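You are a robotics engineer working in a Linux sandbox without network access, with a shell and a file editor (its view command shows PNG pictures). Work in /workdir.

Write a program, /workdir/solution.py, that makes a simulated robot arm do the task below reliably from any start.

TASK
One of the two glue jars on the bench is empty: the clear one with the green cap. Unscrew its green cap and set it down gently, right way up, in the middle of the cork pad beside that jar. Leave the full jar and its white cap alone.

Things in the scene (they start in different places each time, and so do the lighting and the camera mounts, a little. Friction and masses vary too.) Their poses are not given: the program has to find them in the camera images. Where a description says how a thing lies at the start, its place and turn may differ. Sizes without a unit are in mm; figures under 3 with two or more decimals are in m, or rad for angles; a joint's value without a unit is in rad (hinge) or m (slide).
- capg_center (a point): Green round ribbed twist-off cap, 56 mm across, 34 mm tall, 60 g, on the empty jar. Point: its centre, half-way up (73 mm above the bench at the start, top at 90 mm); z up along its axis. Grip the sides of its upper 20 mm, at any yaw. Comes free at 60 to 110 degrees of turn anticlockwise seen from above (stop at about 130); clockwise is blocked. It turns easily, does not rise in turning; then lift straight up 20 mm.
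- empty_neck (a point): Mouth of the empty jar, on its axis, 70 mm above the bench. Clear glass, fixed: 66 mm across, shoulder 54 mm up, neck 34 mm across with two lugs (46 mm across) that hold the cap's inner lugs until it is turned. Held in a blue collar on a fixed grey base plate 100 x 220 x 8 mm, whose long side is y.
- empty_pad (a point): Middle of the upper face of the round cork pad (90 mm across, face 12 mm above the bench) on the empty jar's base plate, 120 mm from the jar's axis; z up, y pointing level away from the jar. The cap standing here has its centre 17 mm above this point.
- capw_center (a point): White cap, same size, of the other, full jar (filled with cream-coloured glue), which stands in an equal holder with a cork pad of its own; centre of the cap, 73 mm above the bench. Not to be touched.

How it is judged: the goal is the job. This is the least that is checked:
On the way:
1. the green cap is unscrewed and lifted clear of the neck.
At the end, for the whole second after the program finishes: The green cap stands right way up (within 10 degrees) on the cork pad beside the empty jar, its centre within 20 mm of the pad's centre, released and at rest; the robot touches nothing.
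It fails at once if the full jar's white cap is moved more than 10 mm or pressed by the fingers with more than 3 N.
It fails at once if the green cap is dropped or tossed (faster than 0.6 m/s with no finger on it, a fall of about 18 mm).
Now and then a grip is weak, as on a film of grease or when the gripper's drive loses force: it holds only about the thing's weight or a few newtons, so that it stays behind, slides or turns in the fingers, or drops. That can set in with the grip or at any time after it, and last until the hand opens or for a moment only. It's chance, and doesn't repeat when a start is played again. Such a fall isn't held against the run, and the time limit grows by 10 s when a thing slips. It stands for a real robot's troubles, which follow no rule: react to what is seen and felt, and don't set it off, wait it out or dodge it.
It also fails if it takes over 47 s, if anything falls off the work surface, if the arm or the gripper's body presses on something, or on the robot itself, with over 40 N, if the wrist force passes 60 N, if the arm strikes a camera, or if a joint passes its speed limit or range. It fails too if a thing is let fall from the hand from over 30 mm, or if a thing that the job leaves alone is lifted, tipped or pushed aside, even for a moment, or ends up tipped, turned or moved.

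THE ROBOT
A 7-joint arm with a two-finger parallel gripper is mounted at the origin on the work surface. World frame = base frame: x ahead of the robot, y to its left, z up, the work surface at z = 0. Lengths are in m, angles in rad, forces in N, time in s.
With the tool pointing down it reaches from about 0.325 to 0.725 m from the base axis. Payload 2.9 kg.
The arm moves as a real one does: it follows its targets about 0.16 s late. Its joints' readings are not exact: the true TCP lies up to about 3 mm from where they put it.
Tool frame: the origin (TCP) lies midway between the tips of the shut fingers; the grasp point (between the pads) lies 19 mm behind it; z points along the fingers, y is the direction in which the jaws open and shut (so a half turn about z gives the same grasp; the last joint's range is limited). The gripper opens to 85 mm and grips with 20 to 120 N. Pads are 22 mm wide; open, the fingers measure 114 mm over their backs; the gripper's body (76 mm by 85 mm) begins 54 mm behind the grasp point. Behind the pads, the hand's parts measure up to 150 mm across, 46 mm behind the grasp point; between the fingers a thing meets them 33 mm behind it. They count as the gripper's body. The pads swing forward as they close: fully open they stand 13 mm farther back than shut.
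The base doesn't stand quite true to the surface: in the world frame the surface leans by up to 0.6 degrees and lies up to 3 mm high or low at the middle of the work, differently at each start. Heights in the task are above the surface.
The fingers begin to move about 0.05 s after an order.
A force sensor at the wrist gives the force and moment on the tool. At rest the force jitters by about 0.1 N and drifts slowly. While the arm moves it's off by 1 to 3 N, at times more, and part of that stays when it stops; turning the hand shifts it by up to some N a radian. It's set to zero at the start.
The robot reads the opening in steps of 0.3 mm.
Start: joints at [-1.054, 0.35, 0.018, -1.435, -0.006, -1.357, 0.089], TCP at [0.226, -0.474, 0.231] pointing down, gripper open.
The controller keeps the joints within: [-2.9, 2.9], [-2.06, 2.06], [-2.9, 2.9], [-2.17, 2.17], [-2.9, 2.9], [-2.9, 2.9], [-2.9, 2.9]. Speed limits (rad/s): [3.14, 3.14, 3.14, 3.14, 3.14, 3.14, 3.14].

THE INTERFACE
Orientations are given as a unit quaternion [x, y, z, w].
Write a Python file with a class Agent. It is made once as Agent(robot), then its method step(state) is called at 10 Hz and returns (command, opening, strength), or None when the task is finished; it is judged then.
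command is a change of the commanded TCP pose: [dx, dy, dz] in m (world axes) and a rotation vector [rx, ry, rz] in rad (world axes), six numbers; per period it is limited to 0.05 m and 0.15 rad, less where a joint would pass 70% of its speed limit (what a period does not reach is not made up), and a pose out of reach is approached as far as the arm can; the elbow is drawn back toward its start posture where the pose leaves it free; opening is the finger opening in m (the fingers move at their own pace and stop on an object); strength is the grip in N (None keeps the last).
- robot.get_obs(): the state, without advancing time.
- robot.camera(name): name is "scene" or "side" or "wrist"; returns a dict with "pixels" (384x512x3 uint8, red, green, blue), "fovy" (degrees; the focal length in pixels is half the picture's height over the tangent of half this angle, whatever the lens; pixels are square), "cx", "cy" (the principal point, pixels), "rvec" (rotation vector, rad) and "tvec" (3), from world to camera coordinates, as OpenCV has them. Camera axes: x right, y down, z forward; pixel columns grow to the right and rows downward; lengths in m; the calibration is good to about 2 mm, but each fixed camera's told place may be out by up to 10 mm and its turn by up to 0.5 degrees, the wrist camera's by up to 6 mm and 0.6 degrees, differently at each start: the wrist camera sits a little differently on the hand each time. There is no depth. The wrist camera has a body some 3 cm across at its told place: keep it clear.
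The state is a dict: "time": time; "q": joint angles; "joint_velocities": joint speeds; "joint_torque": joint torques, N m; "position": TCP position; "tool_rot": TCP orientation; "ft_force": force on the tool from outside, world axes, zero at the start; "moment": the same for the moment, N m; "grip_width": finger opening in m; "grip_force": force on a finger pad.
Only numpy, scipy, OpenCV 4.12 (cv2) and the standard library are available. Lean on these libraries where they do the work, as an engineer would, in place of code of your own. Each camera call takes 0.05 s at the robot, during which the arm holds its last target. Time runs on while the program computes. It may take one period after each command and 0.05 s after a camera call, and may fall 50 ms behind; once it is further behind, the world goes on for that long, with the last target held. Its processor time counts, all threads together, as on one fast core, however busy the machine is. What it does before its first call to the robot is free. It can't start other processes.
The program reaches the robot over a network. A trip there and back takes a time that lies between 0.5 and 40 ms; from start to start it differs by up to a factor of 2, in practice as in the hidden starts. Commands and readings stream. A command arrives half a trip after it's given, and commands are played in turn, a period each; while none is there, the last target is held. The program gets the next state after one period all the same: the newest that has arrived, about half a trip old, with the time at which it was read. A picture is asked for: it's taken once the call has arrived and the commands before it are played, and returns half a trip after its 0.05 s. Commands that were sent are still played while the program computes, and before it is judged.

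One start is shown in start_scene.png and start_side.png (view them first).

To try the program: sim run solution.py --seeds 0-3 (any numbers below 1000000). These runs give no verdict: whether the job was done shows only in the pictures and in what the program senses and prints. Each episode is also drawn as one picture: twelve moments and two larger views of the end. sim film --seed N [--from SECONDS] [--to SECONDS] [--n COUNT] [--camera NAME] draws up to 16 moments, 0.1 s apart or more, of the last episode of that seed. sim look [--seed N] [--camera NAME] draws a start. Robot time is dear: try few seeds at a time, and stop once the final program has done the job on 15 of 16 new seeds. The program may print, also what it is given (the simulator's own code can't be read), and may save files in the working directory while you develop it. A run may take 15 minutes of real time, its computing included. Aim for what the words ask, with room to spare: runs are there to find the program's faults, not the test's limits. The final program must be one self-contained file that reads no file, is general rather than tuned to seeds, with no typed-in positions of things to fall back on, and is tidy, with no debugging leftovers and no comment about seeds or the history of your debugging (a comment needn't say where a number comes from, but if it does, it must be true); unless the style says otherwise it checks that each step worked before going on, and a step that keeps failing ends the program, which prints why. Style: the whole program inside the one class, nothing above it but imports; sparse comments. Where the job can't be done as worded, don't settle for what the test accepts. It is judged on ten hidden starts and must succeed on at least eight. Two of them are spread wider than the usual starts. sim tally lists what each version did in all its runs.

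View /workdir/start_scene.png

View /workdir/start_side.png

```bash
cd /workdir; ls -la; sim --help; sim run --help; sim look --help; sim film --help; nproc
```

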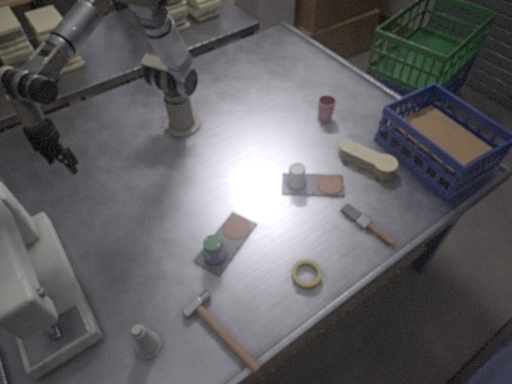

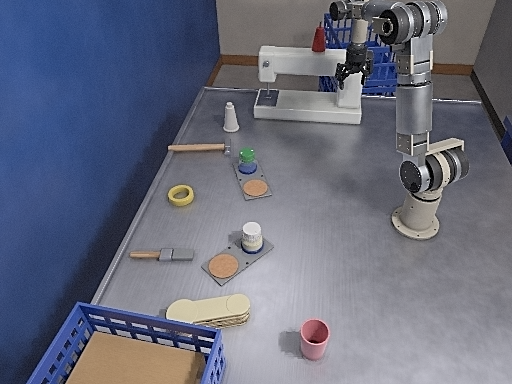

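```text
total 584
drwxr-xr-x  3 agent agent   4096 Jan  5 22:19 .
drwxr-xr-x 23 root  root    4096 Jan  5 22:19 ..
drwxr-xr-x  2 agent agent   4096 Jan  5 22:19 pics
-rw-r--r--  1 agent agent 279627 Jan  1  1970 start_scene.png
-rw-r--r--  1 agent agent 299600 Jan  1  1970 start_side.png
usage: sim [-h] {run,look,film,tally} ...

positional arguments:
  {run,look,film,tally}

options:
  -h, --help            show this help message and exit
usage: sim run [-h] [--seeds SEEDS] [--film] program

positional arguments:
  program

options:
  -h, --help     show this help message and exit
  --seeds SEEDS
  --film
usage: sim look [-h] [--seed SEED] [--camera CAMERA]

options:
  -h, --help       show this help message and exit
  --seed SEED
  --camera CAMERA
usage: sim film [-h] [--seed SEED] [--from START] [--to STOP] [--n N]
                [--camera CAMERA]

options:
  -h, --help       show this help message and exit
  --seed SEED
  --from START
  --to STOP
  --n N
  --camera CAMERA
4
```

```bash
cd /workdir; for s in 1 2 3; do sim look --seed $s; done; sim look --seed 1 --camera wrist; ls pics; which python python3; python3 -c "import cv2,scipy;print(cv2.__version__,scipy.__version__)"; python3 -c "import matplotlib"; sim tally
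```

```text
picture: /workdir/pics/look_1.png
picture: /workdir/pics/look_2.png
picture: /workdir/pics/look_3.png
picture: /workdir/pics/look_4.png
look_1.png
look_2.png
look_3.png
look_4.png
/bin/python
/bin/python3
4.12.0 1.16.1
no runs yet
Traceback (most recent call last):
  File "<string>", line 1, in <module>
    import matplotlib
ModuleNotFoundError: No module named 'matplotlib'
```

View /workdir/pics/look_1.png

View /workdir/pics/look_2.png

View /workdir/pics/look_3.png

View /workdir/pics/look_4.png

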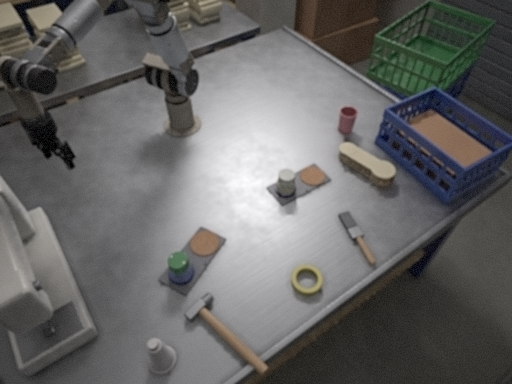

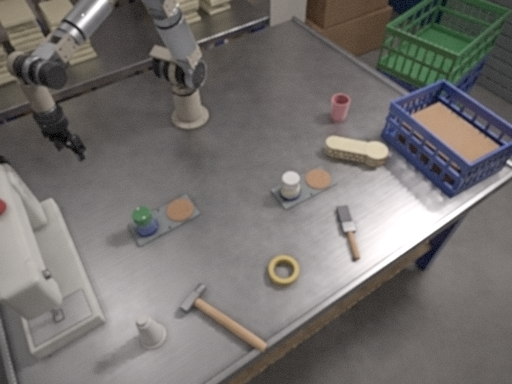

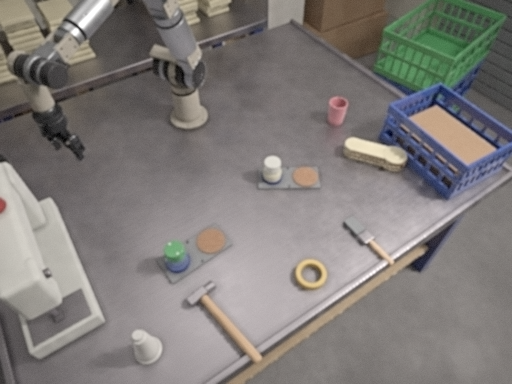

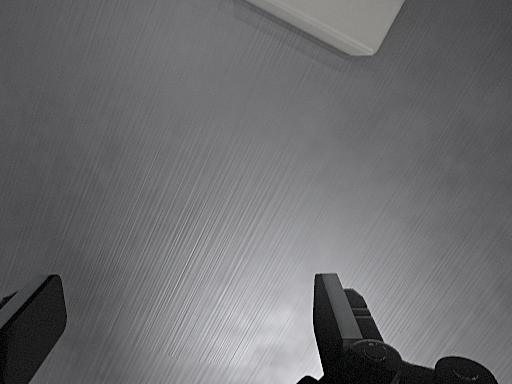

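```bash
cd /workdir; mkdir -p data; cat > probe.py <<'E'
import numpy as np, pickle, time
class Agent:
    def __init__(s, robot): s.r=robot
    def step(s, st):
        d={n:s.r.camera(n) for n in ("scene","side","wrist")}
        d['st']=st
        print(st)
        for n in ("scene","side","wrist"): print(n,{k:v for k,v in d[n].items() if k!='pixels'})
        pickle.dump(d,open('data/start_%d.pkl'%(time.time()*1000),'wb'))
        return None
E
sim run probe.py --seeds 0-5; ls data; sim tally
```

```text
seed 0: ran (1.49 s)
  peaks (forces smoothed over 0.04 s; joint_speed as a share of its limit): {'wrist_N': 0.01, 'joint_speed': 0.0}
  printed:
    {'time': 0.0, 'q': array([-1.05471488,  0.34978505,  0.02227608, -1.43475031, -0.00615223,
           -1.35645095,  0.09064403]), 'joint_velocities': array([-0.0008526 , -0.0012252 , -0.00054098,  0.00096883, -0.00021045,
            0.00124132, -0.00024155]), 'joint_torque': array([-9.61133755e-02, -3.48811759e+01, -1.51368359e+00,  1.72835077e+01,
           -2.09638513e+00,  1.22698816e-02,  1.50011749e-02]), 'position': array([ 0.2282517 , -0.47331874,  0.23101882]), 'tool_rot': array([ 8.46429830e-01, -5.32499546e-01,  6.76187160e-04, -5.65239472e-04]), 'ft_force': array([0., 0., 0.]), 'moment': array([-0.00348258, -0.00225266, -0.00523835]), 'grip_force': 0.0, 'grip_width': 0.085536}
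    scene {'fovy': 53.29581883402928, 'cx': 258.01723497805847, 'cy': 190.1034297707375, 'rvec': array([ 2.20941287,  1.18070636, -0.40887679]), 'tvec': array([-0.29529867, -0.2789899 ,  1.59882133])}
    side {'fovy': 49.97690084293425, 'cx': 257.5427776422916, 'cy': 192.49252763251246, 'rvec': array([ 0.25415864, -2.80690362,  1.25917808]), 'tvec': array([0.51936888, 0.12578291, 1.35714457])}
    wrist {'fovy': 48.520006820337166, 'cx': 251.47342317442403, 'cy': 188.9252125239839, 'rvec': array([-0.67638807,  2.96579857,  0.45163855]), 'tvec': array([-0.01712241,  0.46263879,  0.53607591])}
seed 1: ran (1.49 s)
  peaks (forces smoothed over 0.04 s; joint_speed as a share of its limit): {'wrist_N': 0.19, 'joint_speed': 0.0}
  printed:
    {'time': 0.0, 'q': array([-1.05827156,  0.35468408,  0.02216598, -1.43478232, -0.00650739,
           -1.35656857,  0.09085518]), 'joint_velocities': array([-0.00134572, -0.00051609,  0.00027772,  0.00204996, -0.00621546,
            0.00010781,  0.0005093 ]), 'joint_torque': array([-1.61903215e-01, -2.32191340e+01, -1.36972751e+00,  1.72564397e+01,
           -2.01734219e+00, -2.16068899e-02,  1.47470650e-02]), 'position': array([ 0.2264027 , -0.47416941,  0.22846028]), 'tool_rot': array([ 0.84541506, -0.53410502, -0.00163308, -0.00159024]), 'ft_force': array([0., 0., 0.]), 'moment': array([ 0.00516926, -0.01182702,  0.00349914]), 'grip_force': 0.0, 'grip_width': 0.085536}
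    scene {'fovy': 53.29581883402928, 'cx': 258.01723497805847, 'cy': 190.1034297707375, 'rvec': array([ 2.19885647,  1.14066839, -0.41861011]), 'tvec': array([-0.31417729, -0.27305555,  1.57837327])}
    side {'fovy': 49.97690084293425, 'cx': 257.5427776422916, 'cy': 192.49252763251246, 'rvec': array([ 0.19188122, -2.80369268,  1.25750462]), 'tvec': array([0.52214364, 0.10031597, 1.38030485])}
    wrist {'fovy': 48.520006820337166, 'cx': 251.47342317442403, 'cy': 188.9252125239839, 'rvec': array([-0.67004181,  2.9648041 ,  0.45893312]), 'tvec': array([-0.01732294,  0.46146171,  0.53581077])}
seed 2: ran (1.47 s)
  peaks (forces smoothed over 0.04 s; joint_speed as a share of its limit): {'wrist_N': 0.14, 'joint_speed': 0.0}
  printed:
    {'time': 0.0, 'q': array([-1.04990130e+00,  3.49839436e-01,  2.22903723e-02, -1.44126394e+00,
           -1.15257186e-03, -1.35607649e+00,  9.05899651e-02]), 'joint_velocities': array([ 0.00105802, -0.00073303,  0.0008813 , -0.00071492,  0.00049907,
            0.0001086 ,  0.00016508]), 'joint_torque': array([-1.56924264e-01, -3.48384849e+01, -1.56130437e+00,  1.22863454e+01,
           -1.13380417e+00,  3.26556333e-02, -2.57421675e-03]), 'position': array([ 0.23056217, -0.4692576 ,  0.22829235]), 'tool_rot': array([ 0.847445  , -0.53086607, -0.00098288, -0.00414987]), 'ft_force': array([0., 0., 0.]), 'moment': array([ 0.00130186,  0.00679189, -0.00369912]), 'grip_force': 0.0, 'grip_width': 0.085536}
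    scene {'fovy': 53.29581883402928, 'cx': 258.01723497805847, 'cy': 190.1034297707375, 'rvec': array([ 2.21501914,  1.18363878, -0.42428598]), 'tvec': array([-0.29177668, -0.30135408,  1.5913    ])}
    side {'fovy': 49.97690084293425, 'cx': 257.5427776422916, 'cy': 192.49252763251246, 'rvec': array([ 0.2464154 , -2.79484331,  1.23855293]), 'tvec': array([0.54255076, 0.12262846, 1.38690241])}
    wrist {'fovy': 48.520006820337166, 'cx': 251.47342317442403, 'cy': 188.9252125239839, 'rvec': array([-0.68303605,  2.96475445,  0.4632479 ]), 'tvec': array([-0.01424839,  0.45834417,  0.53554701])}
seed 3: ran (1.49 s)
  peaks (forces smoothed over 0.04 s; joint_speed as a share of its limit): {'wrist_N': 0.24, 'joint_speed': 0.0}
  printed:
    {'time': 0.0, 'q': array([-1.04984665,  0.35468837,  0.02236097, -1.43475956, -0.00645352,
           -1.35602741,  0.09093359]), 'joint_velocities': array([-0.00123683,  0.00073536, -0.00046983,  0.00088288,  0.00075004,
           -0.0002613 ,  0.00021542]), 'joint_torque': array([-2.36773807e-01, -2.33906605e+01, -1.25818194e+00,  1.71840191e+01,
           -2.06864463e+00, -4.84503414e-02,  1.81387010e-02]), 'position': array([ 0.23058761, -0.47235708,  0.2284563 ]), 'tool_rot': array([ 0.84768242, -0.53050012, -0.00136243, -0.00151021]), 'ft_force': array([0., 0., 0.]), 'moment': array([-0.00344037, -0.00478273, -0.00731362]), 'grip_force': 0.0, 'grip_width': 0.085536}
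    scene {'fovy': 53.29581883402928, 'cx': 258.01723497805847, 'cy': 190.1034297707375, 'rvec': array([ 2.22005212,  1.1892996 , -0.41045182]), 'tvec': array([-0.28738104, -0.31274412,  1.59135242])}
    side {'fovy': 49.97690084293425, 'cx': 257.5427776422916, 'cy': 192.49252763251246, 'rvec': array([ 0.22666493, -2.77093653,  1.299527  ]), 'tvec': array([0.50704743, 0.1351438 , 1.37076222])}
    wrist {'fovy': 48.520006820337166, 'cx': 251.47342317442403, 'cy': 188.9252125239839, 'rvec': array([-0.68242246,  2.96119631,  0.4576551 ]), 'tvec': array([-0.01719028,  0.46183176,  0.53562047])}
seed 4: ran (1.5 s)
  peaks (forces smoothed over 0.04 s; joint_speed as a share of its limit): {'wrist_N': 0.02, 'joint_speed': 0.0}
  printed:
    {'time': 0.0, 'q': array([-1.05820278,  0.3498359 ,  0.0222925 , -1.44131648, -0.00624283,
           -1.35563342,  0.09029357]), 'joint_velocities': array([ 2.12772901e-04, -1.42842578e-03,  2.01300525e-04,  2.74665119e-04,
            3.22942242e-04, -6.48384900e-05,  3.10002812e-05]), 'joint_torque': array([ 1.38137416e-01, -3.49881018e+01, -1.05449684e+00,  1.23591545e+01,
           -2.08253912e+00,  1.15834180e-02, -6.51834510e-03]), 'position': array([ 0.22541011, -0.47209941,  0.22852897]), 'tool_rot': array([ 0.84561188, -0.53379157, -0.0019208 , -0.00185193]), 'ft_force': array([0., 0., 0.]), 'moment': array([ 0.01358445, -0.00975692,  0.01458814]), 'grip_force': 0.0, 'grip_width': 0.085536}
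    scene {'fovy': 53.29581883402928, 'cx': 258.01723497805847, 'cy': 190.1034297707375, 'rvec': array([ 2.19441355,  1.17588686, -0.44974977]), 'tvec': array([-0.2938199 , -0.25136976,  1.60340996])}
    side {'fovy': 49.97690084293425, 'cx': 257.5427776422916, 'cy': 192.49252763251246, 'rvec': array([ 0.19060771, -2.8306699 ,  1.25307479]), 'tvec': array([0.50172253, 0.11998418, 1.3816637 ])}
    wrist {'fovy': 48.520006820337166, 'cx': 251.47342317442403, 'cy': 188.9252125239839, 'rvec': array([-0.6710131 ,  2.96432167,  0.46014001]), 'tvec': array([-0.0176206 ,  0.45890581,  0.53550492])}
seed 5: ran (1.49 s)
  peaks (forces smoothed over 0.04 s; joint_speed as a share of its limit): {'wrist_N': 0.14, 'joint_speed': 0.01}
  printed:
    {'time': 0.0, 'q': array([-1.04994297,  0.35465362,  0.02225419, -1.43480433, -0.00582545,
           -1.35809319,  0.09059267]), 'joint_velocities': array([-1.66532121e-03, -1.00892101e-03, -4.69604329e-04,  7.10005288e-04,
            6.78012385e-06, -1.37694234e-03, -5.97825859e-04]), 'joint_torque': array([-1.33105591e-01, -2.31540887e+01, -1.52691980e+00,  1.72445819e+01,
           -2.31549741e+00, -2.27860945e-02,  2.16430134e-02]), 'position': array([ 0.23030933, -0.47172284,  0.22843265]), 'tool_rot': array([ 0.84768322, -0.53049364, -0.00215848, -0.00223634]), 'ft_force': array([0., 0., 0.]), 'moment': array([-0.00114804,  0.00307295,  0.00492596]), 'grip_force': 0.0, 'grip_width': 0.085536}
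    scene {'fovy': 53.29581883402928, 'cx': 258.01723497805847, 'cy': 190.1034297707375, 'rvec': array([ 2.19997357,  1.1830929 , -0.40224169]), 'tvec': array([-0.29571977, -0.29683312,  1.59145416])}
    side {'fovy': 49.97690084293425, 'cx': 257.5427776422916, 'cy': 192.49252763251246, 'rvec': array([ 0.19428534, -2.78533574,  1.25065297]), 'tvec': array([0.51975286, 0.11743363, 1.37404576])}
    wrist {'fovy': 48.520006820337166, 'cx': 251.47342317442403, 'cy': 188.9252125239839, 'rvec': array([-0.68232956,  2.96066312,  0.46084039]), 'tvec': array([-0.01703921,  0.46042648,  0.5362949 ])}
6 run
start_1799187597931.pkl
start_1799187597934.pkl
start_1799187598043.pkl
start_1799187598838.pkl
start_1799187600474.pkl
start_1799187600512.pkl
version 1, probe.py: 6 runs, on seeds 0-5; peak wrist force 0 N, highest fall 0 mm, largest shift of a thing to be left alone 0 mm
The program as it stands hasn't run.
```

```bash
cd /workdir; cat > an.py <<'E'
import numpy as np, pickle, glob, cv2
from scipy.spatial.transform import Rotation as R
np.set_printoptions(precision=4,suppress=True)
def ortho(c,z,x0=0.1,x1=0.9,y0=-0.6,y1=0.6,res=0.002):
    f=192/np.tan(np.radians(c['fovy'])/2);K=np.array([[f,0,c['cx']],[0,f,c['cy']],[0,0,1]])
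    Rm=R.from_rotvec(c['rvec']).as_matrix()
    A=np.array([[0,res,x0],[res,0,y0],[0,0,z]]); H=K@(Rm@A+np.outer(c['tvec'],[0,0,1]))
    return cv2.warpPerspective(c['pixels'],H,(int((y1-y0)/res),int((x1-x0)/res)),flags=cv2.WARP_INVERSE_MAP|cv2.INTER_CUBIC)
if __name__=='__main__':
  rows=[]
  for fn in sorted(glob.glob('data/start_*')):
    d=pickle.load(open(fn,'rb'))
    for n in ('scene','side','wrist'):
        c=d[n];Rm=R.from_rotvec(c['rvec']).as_matrix();C=-Rm.T@c['tvec'];print(n,C)
    T=R.from_quat(d['st']['tool_rot']).as_matrix()
    print(T.T@(C-d['st']['position']));print(T.T@Rm.T)
    rows.append(np.hstack([ortho(d['scene'],.012),ortho(d['side'],.012)]))
  print(T)
  cv2.imwrite('o.png',np.vstack(rows[:3])[...,::-1]);cv2.imwrite('o2.png',np.vstack(rows[3:])[...,::-1])
E
python3 an.py
```

View /workdir/o.png

View /workdir/o2.png

```text
scene [ 1.192  -0.4378  1.0467]
side [0.3641 1.0257 1.0239]
wrist [ 0.2474 -0.5463  0.3708]
[ 0.0757  0.0176 -0.1431]
[[ 0.0006 -0.9545 -0.2982]
 [ 1.      0.0002  0.0011]
 [-0.001  -0.2982  0.9545]]
scene [ 1.184  -0.4481  1.0537]
side [0.3385 1.0373 0.9817]
wrist [ 0.248  -0.5488  0.3712]
[ 0.0758  0.0176 -0.1431]
[[ 0.0006 -0.9545 -0.2981]
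 [ 1.      0.0002  0.0011]
 [-0.001  -0.2981  0.9545]]
scene [ 1.1889 -0.4596  1.0198]
side [0.3767 1.0269 0.9957]
wrist [ 0.2432 -0.5508  0.3712]
[ 0.0758  0.0176 -0.1431]
[[ 0.0006 -0.9545 -0.2981]
 [ 1.      0.0003  0.0012]
 [-0.0011 -0.2981  0.9545]]
scene [ 1.1761 -0.4458  1.0674]
side [0.369  1.007  0.9886]
wrist [ 0.245  -0.5493  0.3741]
[ 0.0758  0.0176 -0.1431]
[[ 0.0007 -0.9546 -0.298 ]
 [ 1.      0.0003  0.0012]
 [-0.001  -0.298   0.9546]]
scene [ 1.1843 -0.4586  1.0466]
side [0.3495 1.014  1.0107]
wrist [ 0.2478 -0.5485  0.371 ]
[ 0.0758  0.0176 -0.1431]
[[ 0.0005 -0.9545 -0.2981]
 [ 1.      0.0002  0.0011]
 [-0.001  -0.2981  0.9545]]
scene [ 1.1978 -0.4193  1.0536]
side [0.3899 0.9996 1.0119]
wrist [ 0.2423 -0.5488  0.3712]
[ 0.0758  0.0176 -0.1431]
[[ 0.0006 -0.9545 -0.2981]
 [ 1.      0.0003  0.0011]
 [-0.001  -0.2981  0.9545]]
[[ 0.4301 -0.9028 -0.0013]
 [-0.9028 -0.4301  0.0052]
 [-0.0052 -0.0011 -1.    ]]
```

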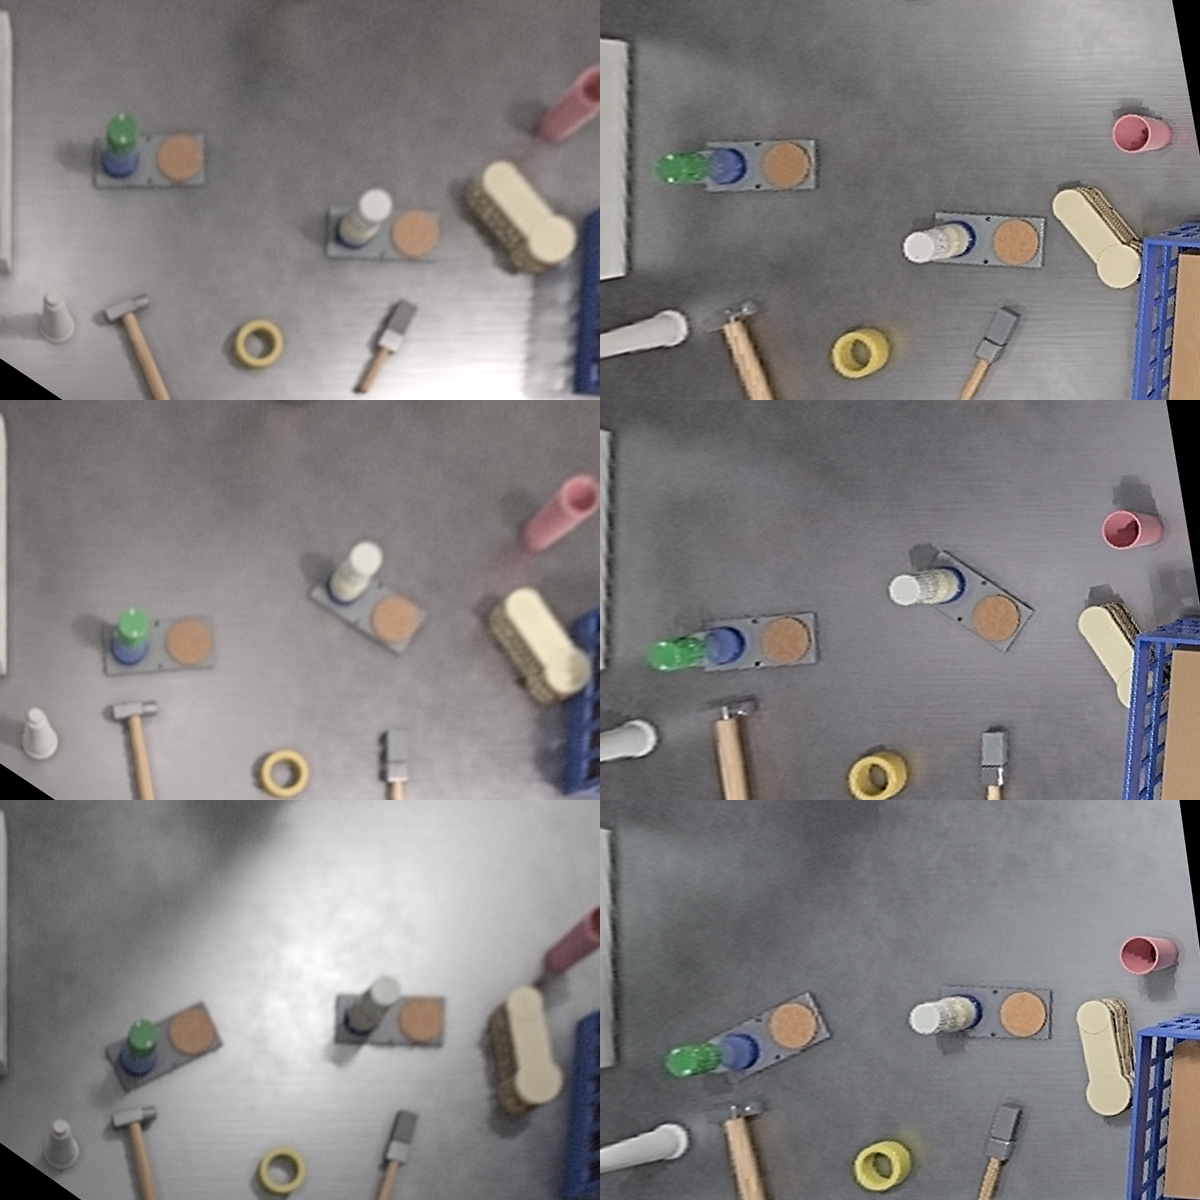

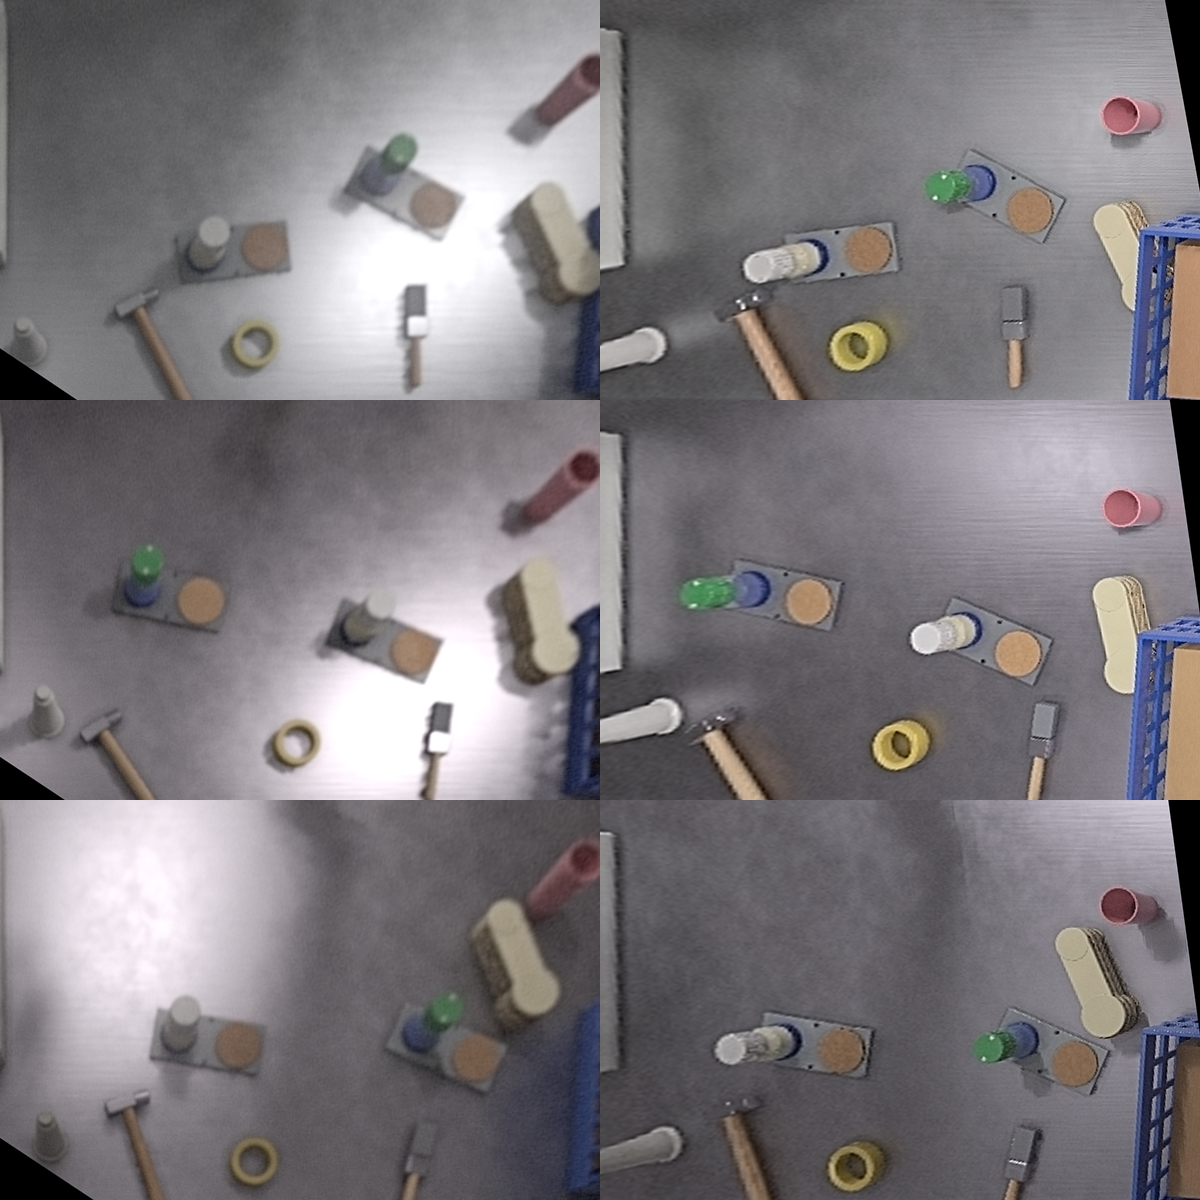

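```bash
cd /workdir; cat > an2.py <<'E'
from an import *
def hit(c,uv,z):
    f=192/np.tan(np.radians(c['fovy'])/2);Rm=R.from_rotvec(c['rvec']).as_matrix();C=-Rm.T@c['tvec']
    d=Rm.T@np.array([(uv[0]-c['cx'])/f,(uv[1]-c['cy'])/f,1]);s=(z-C[2])/d[2]
    return C+s*d,s/f
for fn in sorted(glob.glob('data/start_*')):
    d=pickle.load(open(fn,'rb'));print(fn)
    for n in ('scene','side'):
        c=d[n];hsv=cv2.cvtColor(cv2.GaussianBlur(c['pixels'],(3,3),0),cv2.COLOR_RGB2HSV)
        for nm,lo,hi,z in (('g',(45,60,25),(85,255,255),.075),('c',(4,60,40),(18,255,255),.012)):
            k,l,s,ce=cv2.connectedComponentsWithStats(cv2.inRange(hsv,lo,hi))
            for i in range(1,k):
                p,sc=hit(c,ce[i],z)
                if s[i,4]>40 and np.hypot(*p[:2])<.85: print(' ',n,nm,p,round(2*np.sqrt(s[i,4]/np.pi)*sc,3),np.median(hsv[l==i],0))
E
python3 an2.py
cat > probe2.py <<'E'
import numpy as np, pickle, time, cv2
from scipy.spatial.transform import Rotation as R
class Agent:
    def __init__(s, robot): s.r=robot; s.g=None; s.log=[]; s.pics=[]
    def hit(s,c,uv,z):
        f=192/np.tan(np.radians(c['fovy'])/2);Rm=R.from_rotvec(c['rvec']).as_matrix();C=-Rm.T@c['tvec']
        d=Rm.T@np.array([(uv[0]-c['cx'])/f,(uv[1]-c['cy'])/f,1]);k=(z-C[2])/d[2]
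        return C+k*d
    def step(s, st):
        s.st=st
        if s.g is None:
            s.p=st['position'].copy(); s.R=R.from_quat(st['tool_rot']); s.g=s.run()
        s.log.append((st,s.p.copy(),s.R.as_quat()))
        c=next(s.g,None)
        if c is None:
            pickle.dump((s.log,s.pics),open('data/p2_%d.pkl'%(time.time()*1000),'wb')); return None
        return c,0.085,40
    def move(s,p,yaw,n,w=8):
        Rg=R.from_euler('xz',[np.pi,yaw]); dp=p-s.p; dr=(Rg*s.R.inv()).as_rotvec()
        u=np.diff((1-np.cos(np.linspace(0,np.pi,n+1)))/2)
        for a in u:
            s.p=s.p+a*dp; s.R=R.from_rotvec(a*dr)*s.R
            yield np.r_[a*dp,a*dr]
        for _ in range(w): yield np.zeros(6)
        s.pics.append((s.r.camera('wrist'),s.r.get_obs()))
    def run(s):
        c=s.r.camera('side');hsv=cv2.cvtColor(cv2.GaussianBlur(c['pixels'],(3,3),0),cv2.COLOR_RGB2HSV)
        k,l,st,ce=cv2.connectedComponentsWithStats(cv2.inRange(hsv,(45,60,25),(85,255,255)))
        p=s.hit(c,ce[1+np.argmax(st[1:,4])],.075);print(p)
        yield from s.move(np.r_[p[:2]+[0,.06],.22],1.57,32)
        yield from s.move(np.r_[p[:2],.125],1.57,12)
        yield from s.move(np.r_[p[:2],.125],0,18)
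        yield from s.move(np.r_[p[:2],.125],-1.57,18)
        yield from s.move(np.r_[p[:2],.10],-1.57,8,15)
E
sim run probe2.py --seeds 1
```

```text
data/start_1799187597931.pkl
  scene g [ 0.4204 -0.3629  0.075 ] 0.048 [ 63.  72. 121.]
  scene c [0.5611 0.414  0.012 ] 0.068 [ 17.  64. 113.]
  scene c [0.5673 0.2273 0.012 ] 0.075 [ 13.  85. 176.]
  scene c [ 0.4166 -0.243   0.012 ] 0.078 [ 13.  89. 155.]
  side g [ 0.4298 -0.3398  0.075 ] 0.055 [ 64.  92. 122.]
  side c [ 0.4281 -0.2259  0.012 ] 0.071 [ 14.  99. 157.]
  side c [0.5826 0.2328 0.012 ] 0.08 [ 14. 105. 178.]
  side c [0.536 0.423 0.012] 0.062 [ 17.  75. 138.]
data/start_1799187597934.pkl
  scene g [ 0.5949 -0.3435  0.075 ] 0.051 [ 63.  74. 169.]
  scene c [0.6168 0.4547 0.012 ] 0.059 [ 17.  64. 128.]
  scene c [0.5389 0.1869 0.012 ] 0.073 [ 12.  83. 188.]
  scene c [ 0.5843 -0.2247  0.012 ] 0.079 [ 12.  87. 176.]
  scene c [ 0.8434 -0.0188  0.012 ] 0.024 [ 18.  78. 103.]
  side g [ 0.5883 -0.3485  0.075 ] 0.06 [ 66. 102. 140.]
  side c [ 0.5783 -0.2263  0.012 ] 0.067 [ 13.   91.  155.5]
  side c [0.5341 0.1937 0.012 ] 0.077 [ 13.  95. 167.]
  side c [0.5403 0.4502 0.012 ] 0.036 [17.  70.  94.5]
data/start_1799187598043.pkl
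  scene g [ 0.6183 -0.3282  0.075 ] 0.047 [ 64.  71. 116.]
  scene c [0.5945 0.4118 0.012 ] 0.052 [17.  67.5 79. ]
  scene c [0.5395 0.2413 0.012 ] 0.073 [ 13.  88. 155.]
  scene c [0.7001 0.4304 0.012 ] 0.043 [16. 68. 80.]
  scene c [ 0.5643 -0.2184  0.012 ] 0.08 [ 13.   90.  144.5]
  side g [ 0.6033 -0.3207  0.075 ] 0.06 [ 66.  94. 129.]
  side c [ 0.5507 -0.2116  0.012 ] 0.069 [ 14.  94. 178.]
  side c [0.5278 0.2481 0.012 ] 0.079 [ 14. 101. 191.]
  side c [0.5684 0.4445 0.012 ] 0.054 [ 17.   68.  133.5]
data/start_1799187598838.pkl
  scene c [ 0.5876 -0.0919  0.012 ] 0.027 [ 12.  61. 123.]
  side g [0.4649 0.1548 0.075 ] 0.057 [ 65.  97. 139.]
  side c [ 0.5988 -0.062   0.012 ] 0.071 [ 13.  97. 152.]
  side c [0.52   0.2609 0.012 ] 0.078 [ 13.  98. 162.]
  side c [0.534  0.4691 0.012 ] 0.037 [ 16.  71. 163.]
data/start_1799187600474.pkl
  scene g [ 0.477  -0.3176  0.075 ] 0.052 [ 65.  79. 109.]
  scene c [0.5671 0.4479 0.012 ] 0.069 [16. 69. 84.]
  scene c [0.6035 0.2254 0.012 ] 0.071 [ 13.  80. 156.]
  scene c [ 0.5031 -0.2006  0.012 ] 0.081 [ 13.  89. 140.]
  scene c [0.774  0.0074 0.012 ] 0.024 [ 18.  74. 104.]
  side g [ 0.4771 -0.2954  0.075 ] 0.058 [ 67.  99. 137.]
  side c [ 0.5022 -0.1806  0.012 ] 0.07 [ 14.  93. 175.]
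  side c [0.6058 0.2375 0.012 ] 0.079 [ 14.  98. 189.]
  side c [0.5084 0.4747 0.012 ] 0.046 [ 18.  68. 164.]
data/start_1799187600512.pkl
  scene g [0.5648 0.2413 0.075 ] 0.042 [ 63.   69.5 105. ]
  scene c [0.4204 0.3932 0.012 ] 0.042 [17. 63. 79.]
  scene c [0.5297 0.4339 0.012 ] 0.033 [15. 65. 70.]
  scene c [0.6168 0.3502 0.012 ] 0.074 [ 12.  86. 115.]
  scene c [ 0.5903 -0.1248  0.012 ] 0.073 [ 11.  74. 113.]
  scene c [ 0.8091 -0.0868  0.012 ] 0.025 [17.  76.5 66.5]
  side g [0.5797 0.24   0.075 ] 0.054 [ 66.   87.5 117.5]
  side c [ 0.6012 -0.1156  0.012 ] 0.07 [ 13.  94. 121.]
  side c [0.6269 0.3514 0.012 ] 0.08 [ 13.  95. 130.]
seed 1: ran (15.19 s)
  peaks (forces smoothed over 0.04 s; joint_speed as a share of its limit): {'wrist_N': 1.12, 'joint_speed': 0.41}
  printed:
    [ 0.60337789 -0.3204566   0.075     ]
seed 1 drawn, picture: /workdir/pics/film_7_1.png
1 run
```

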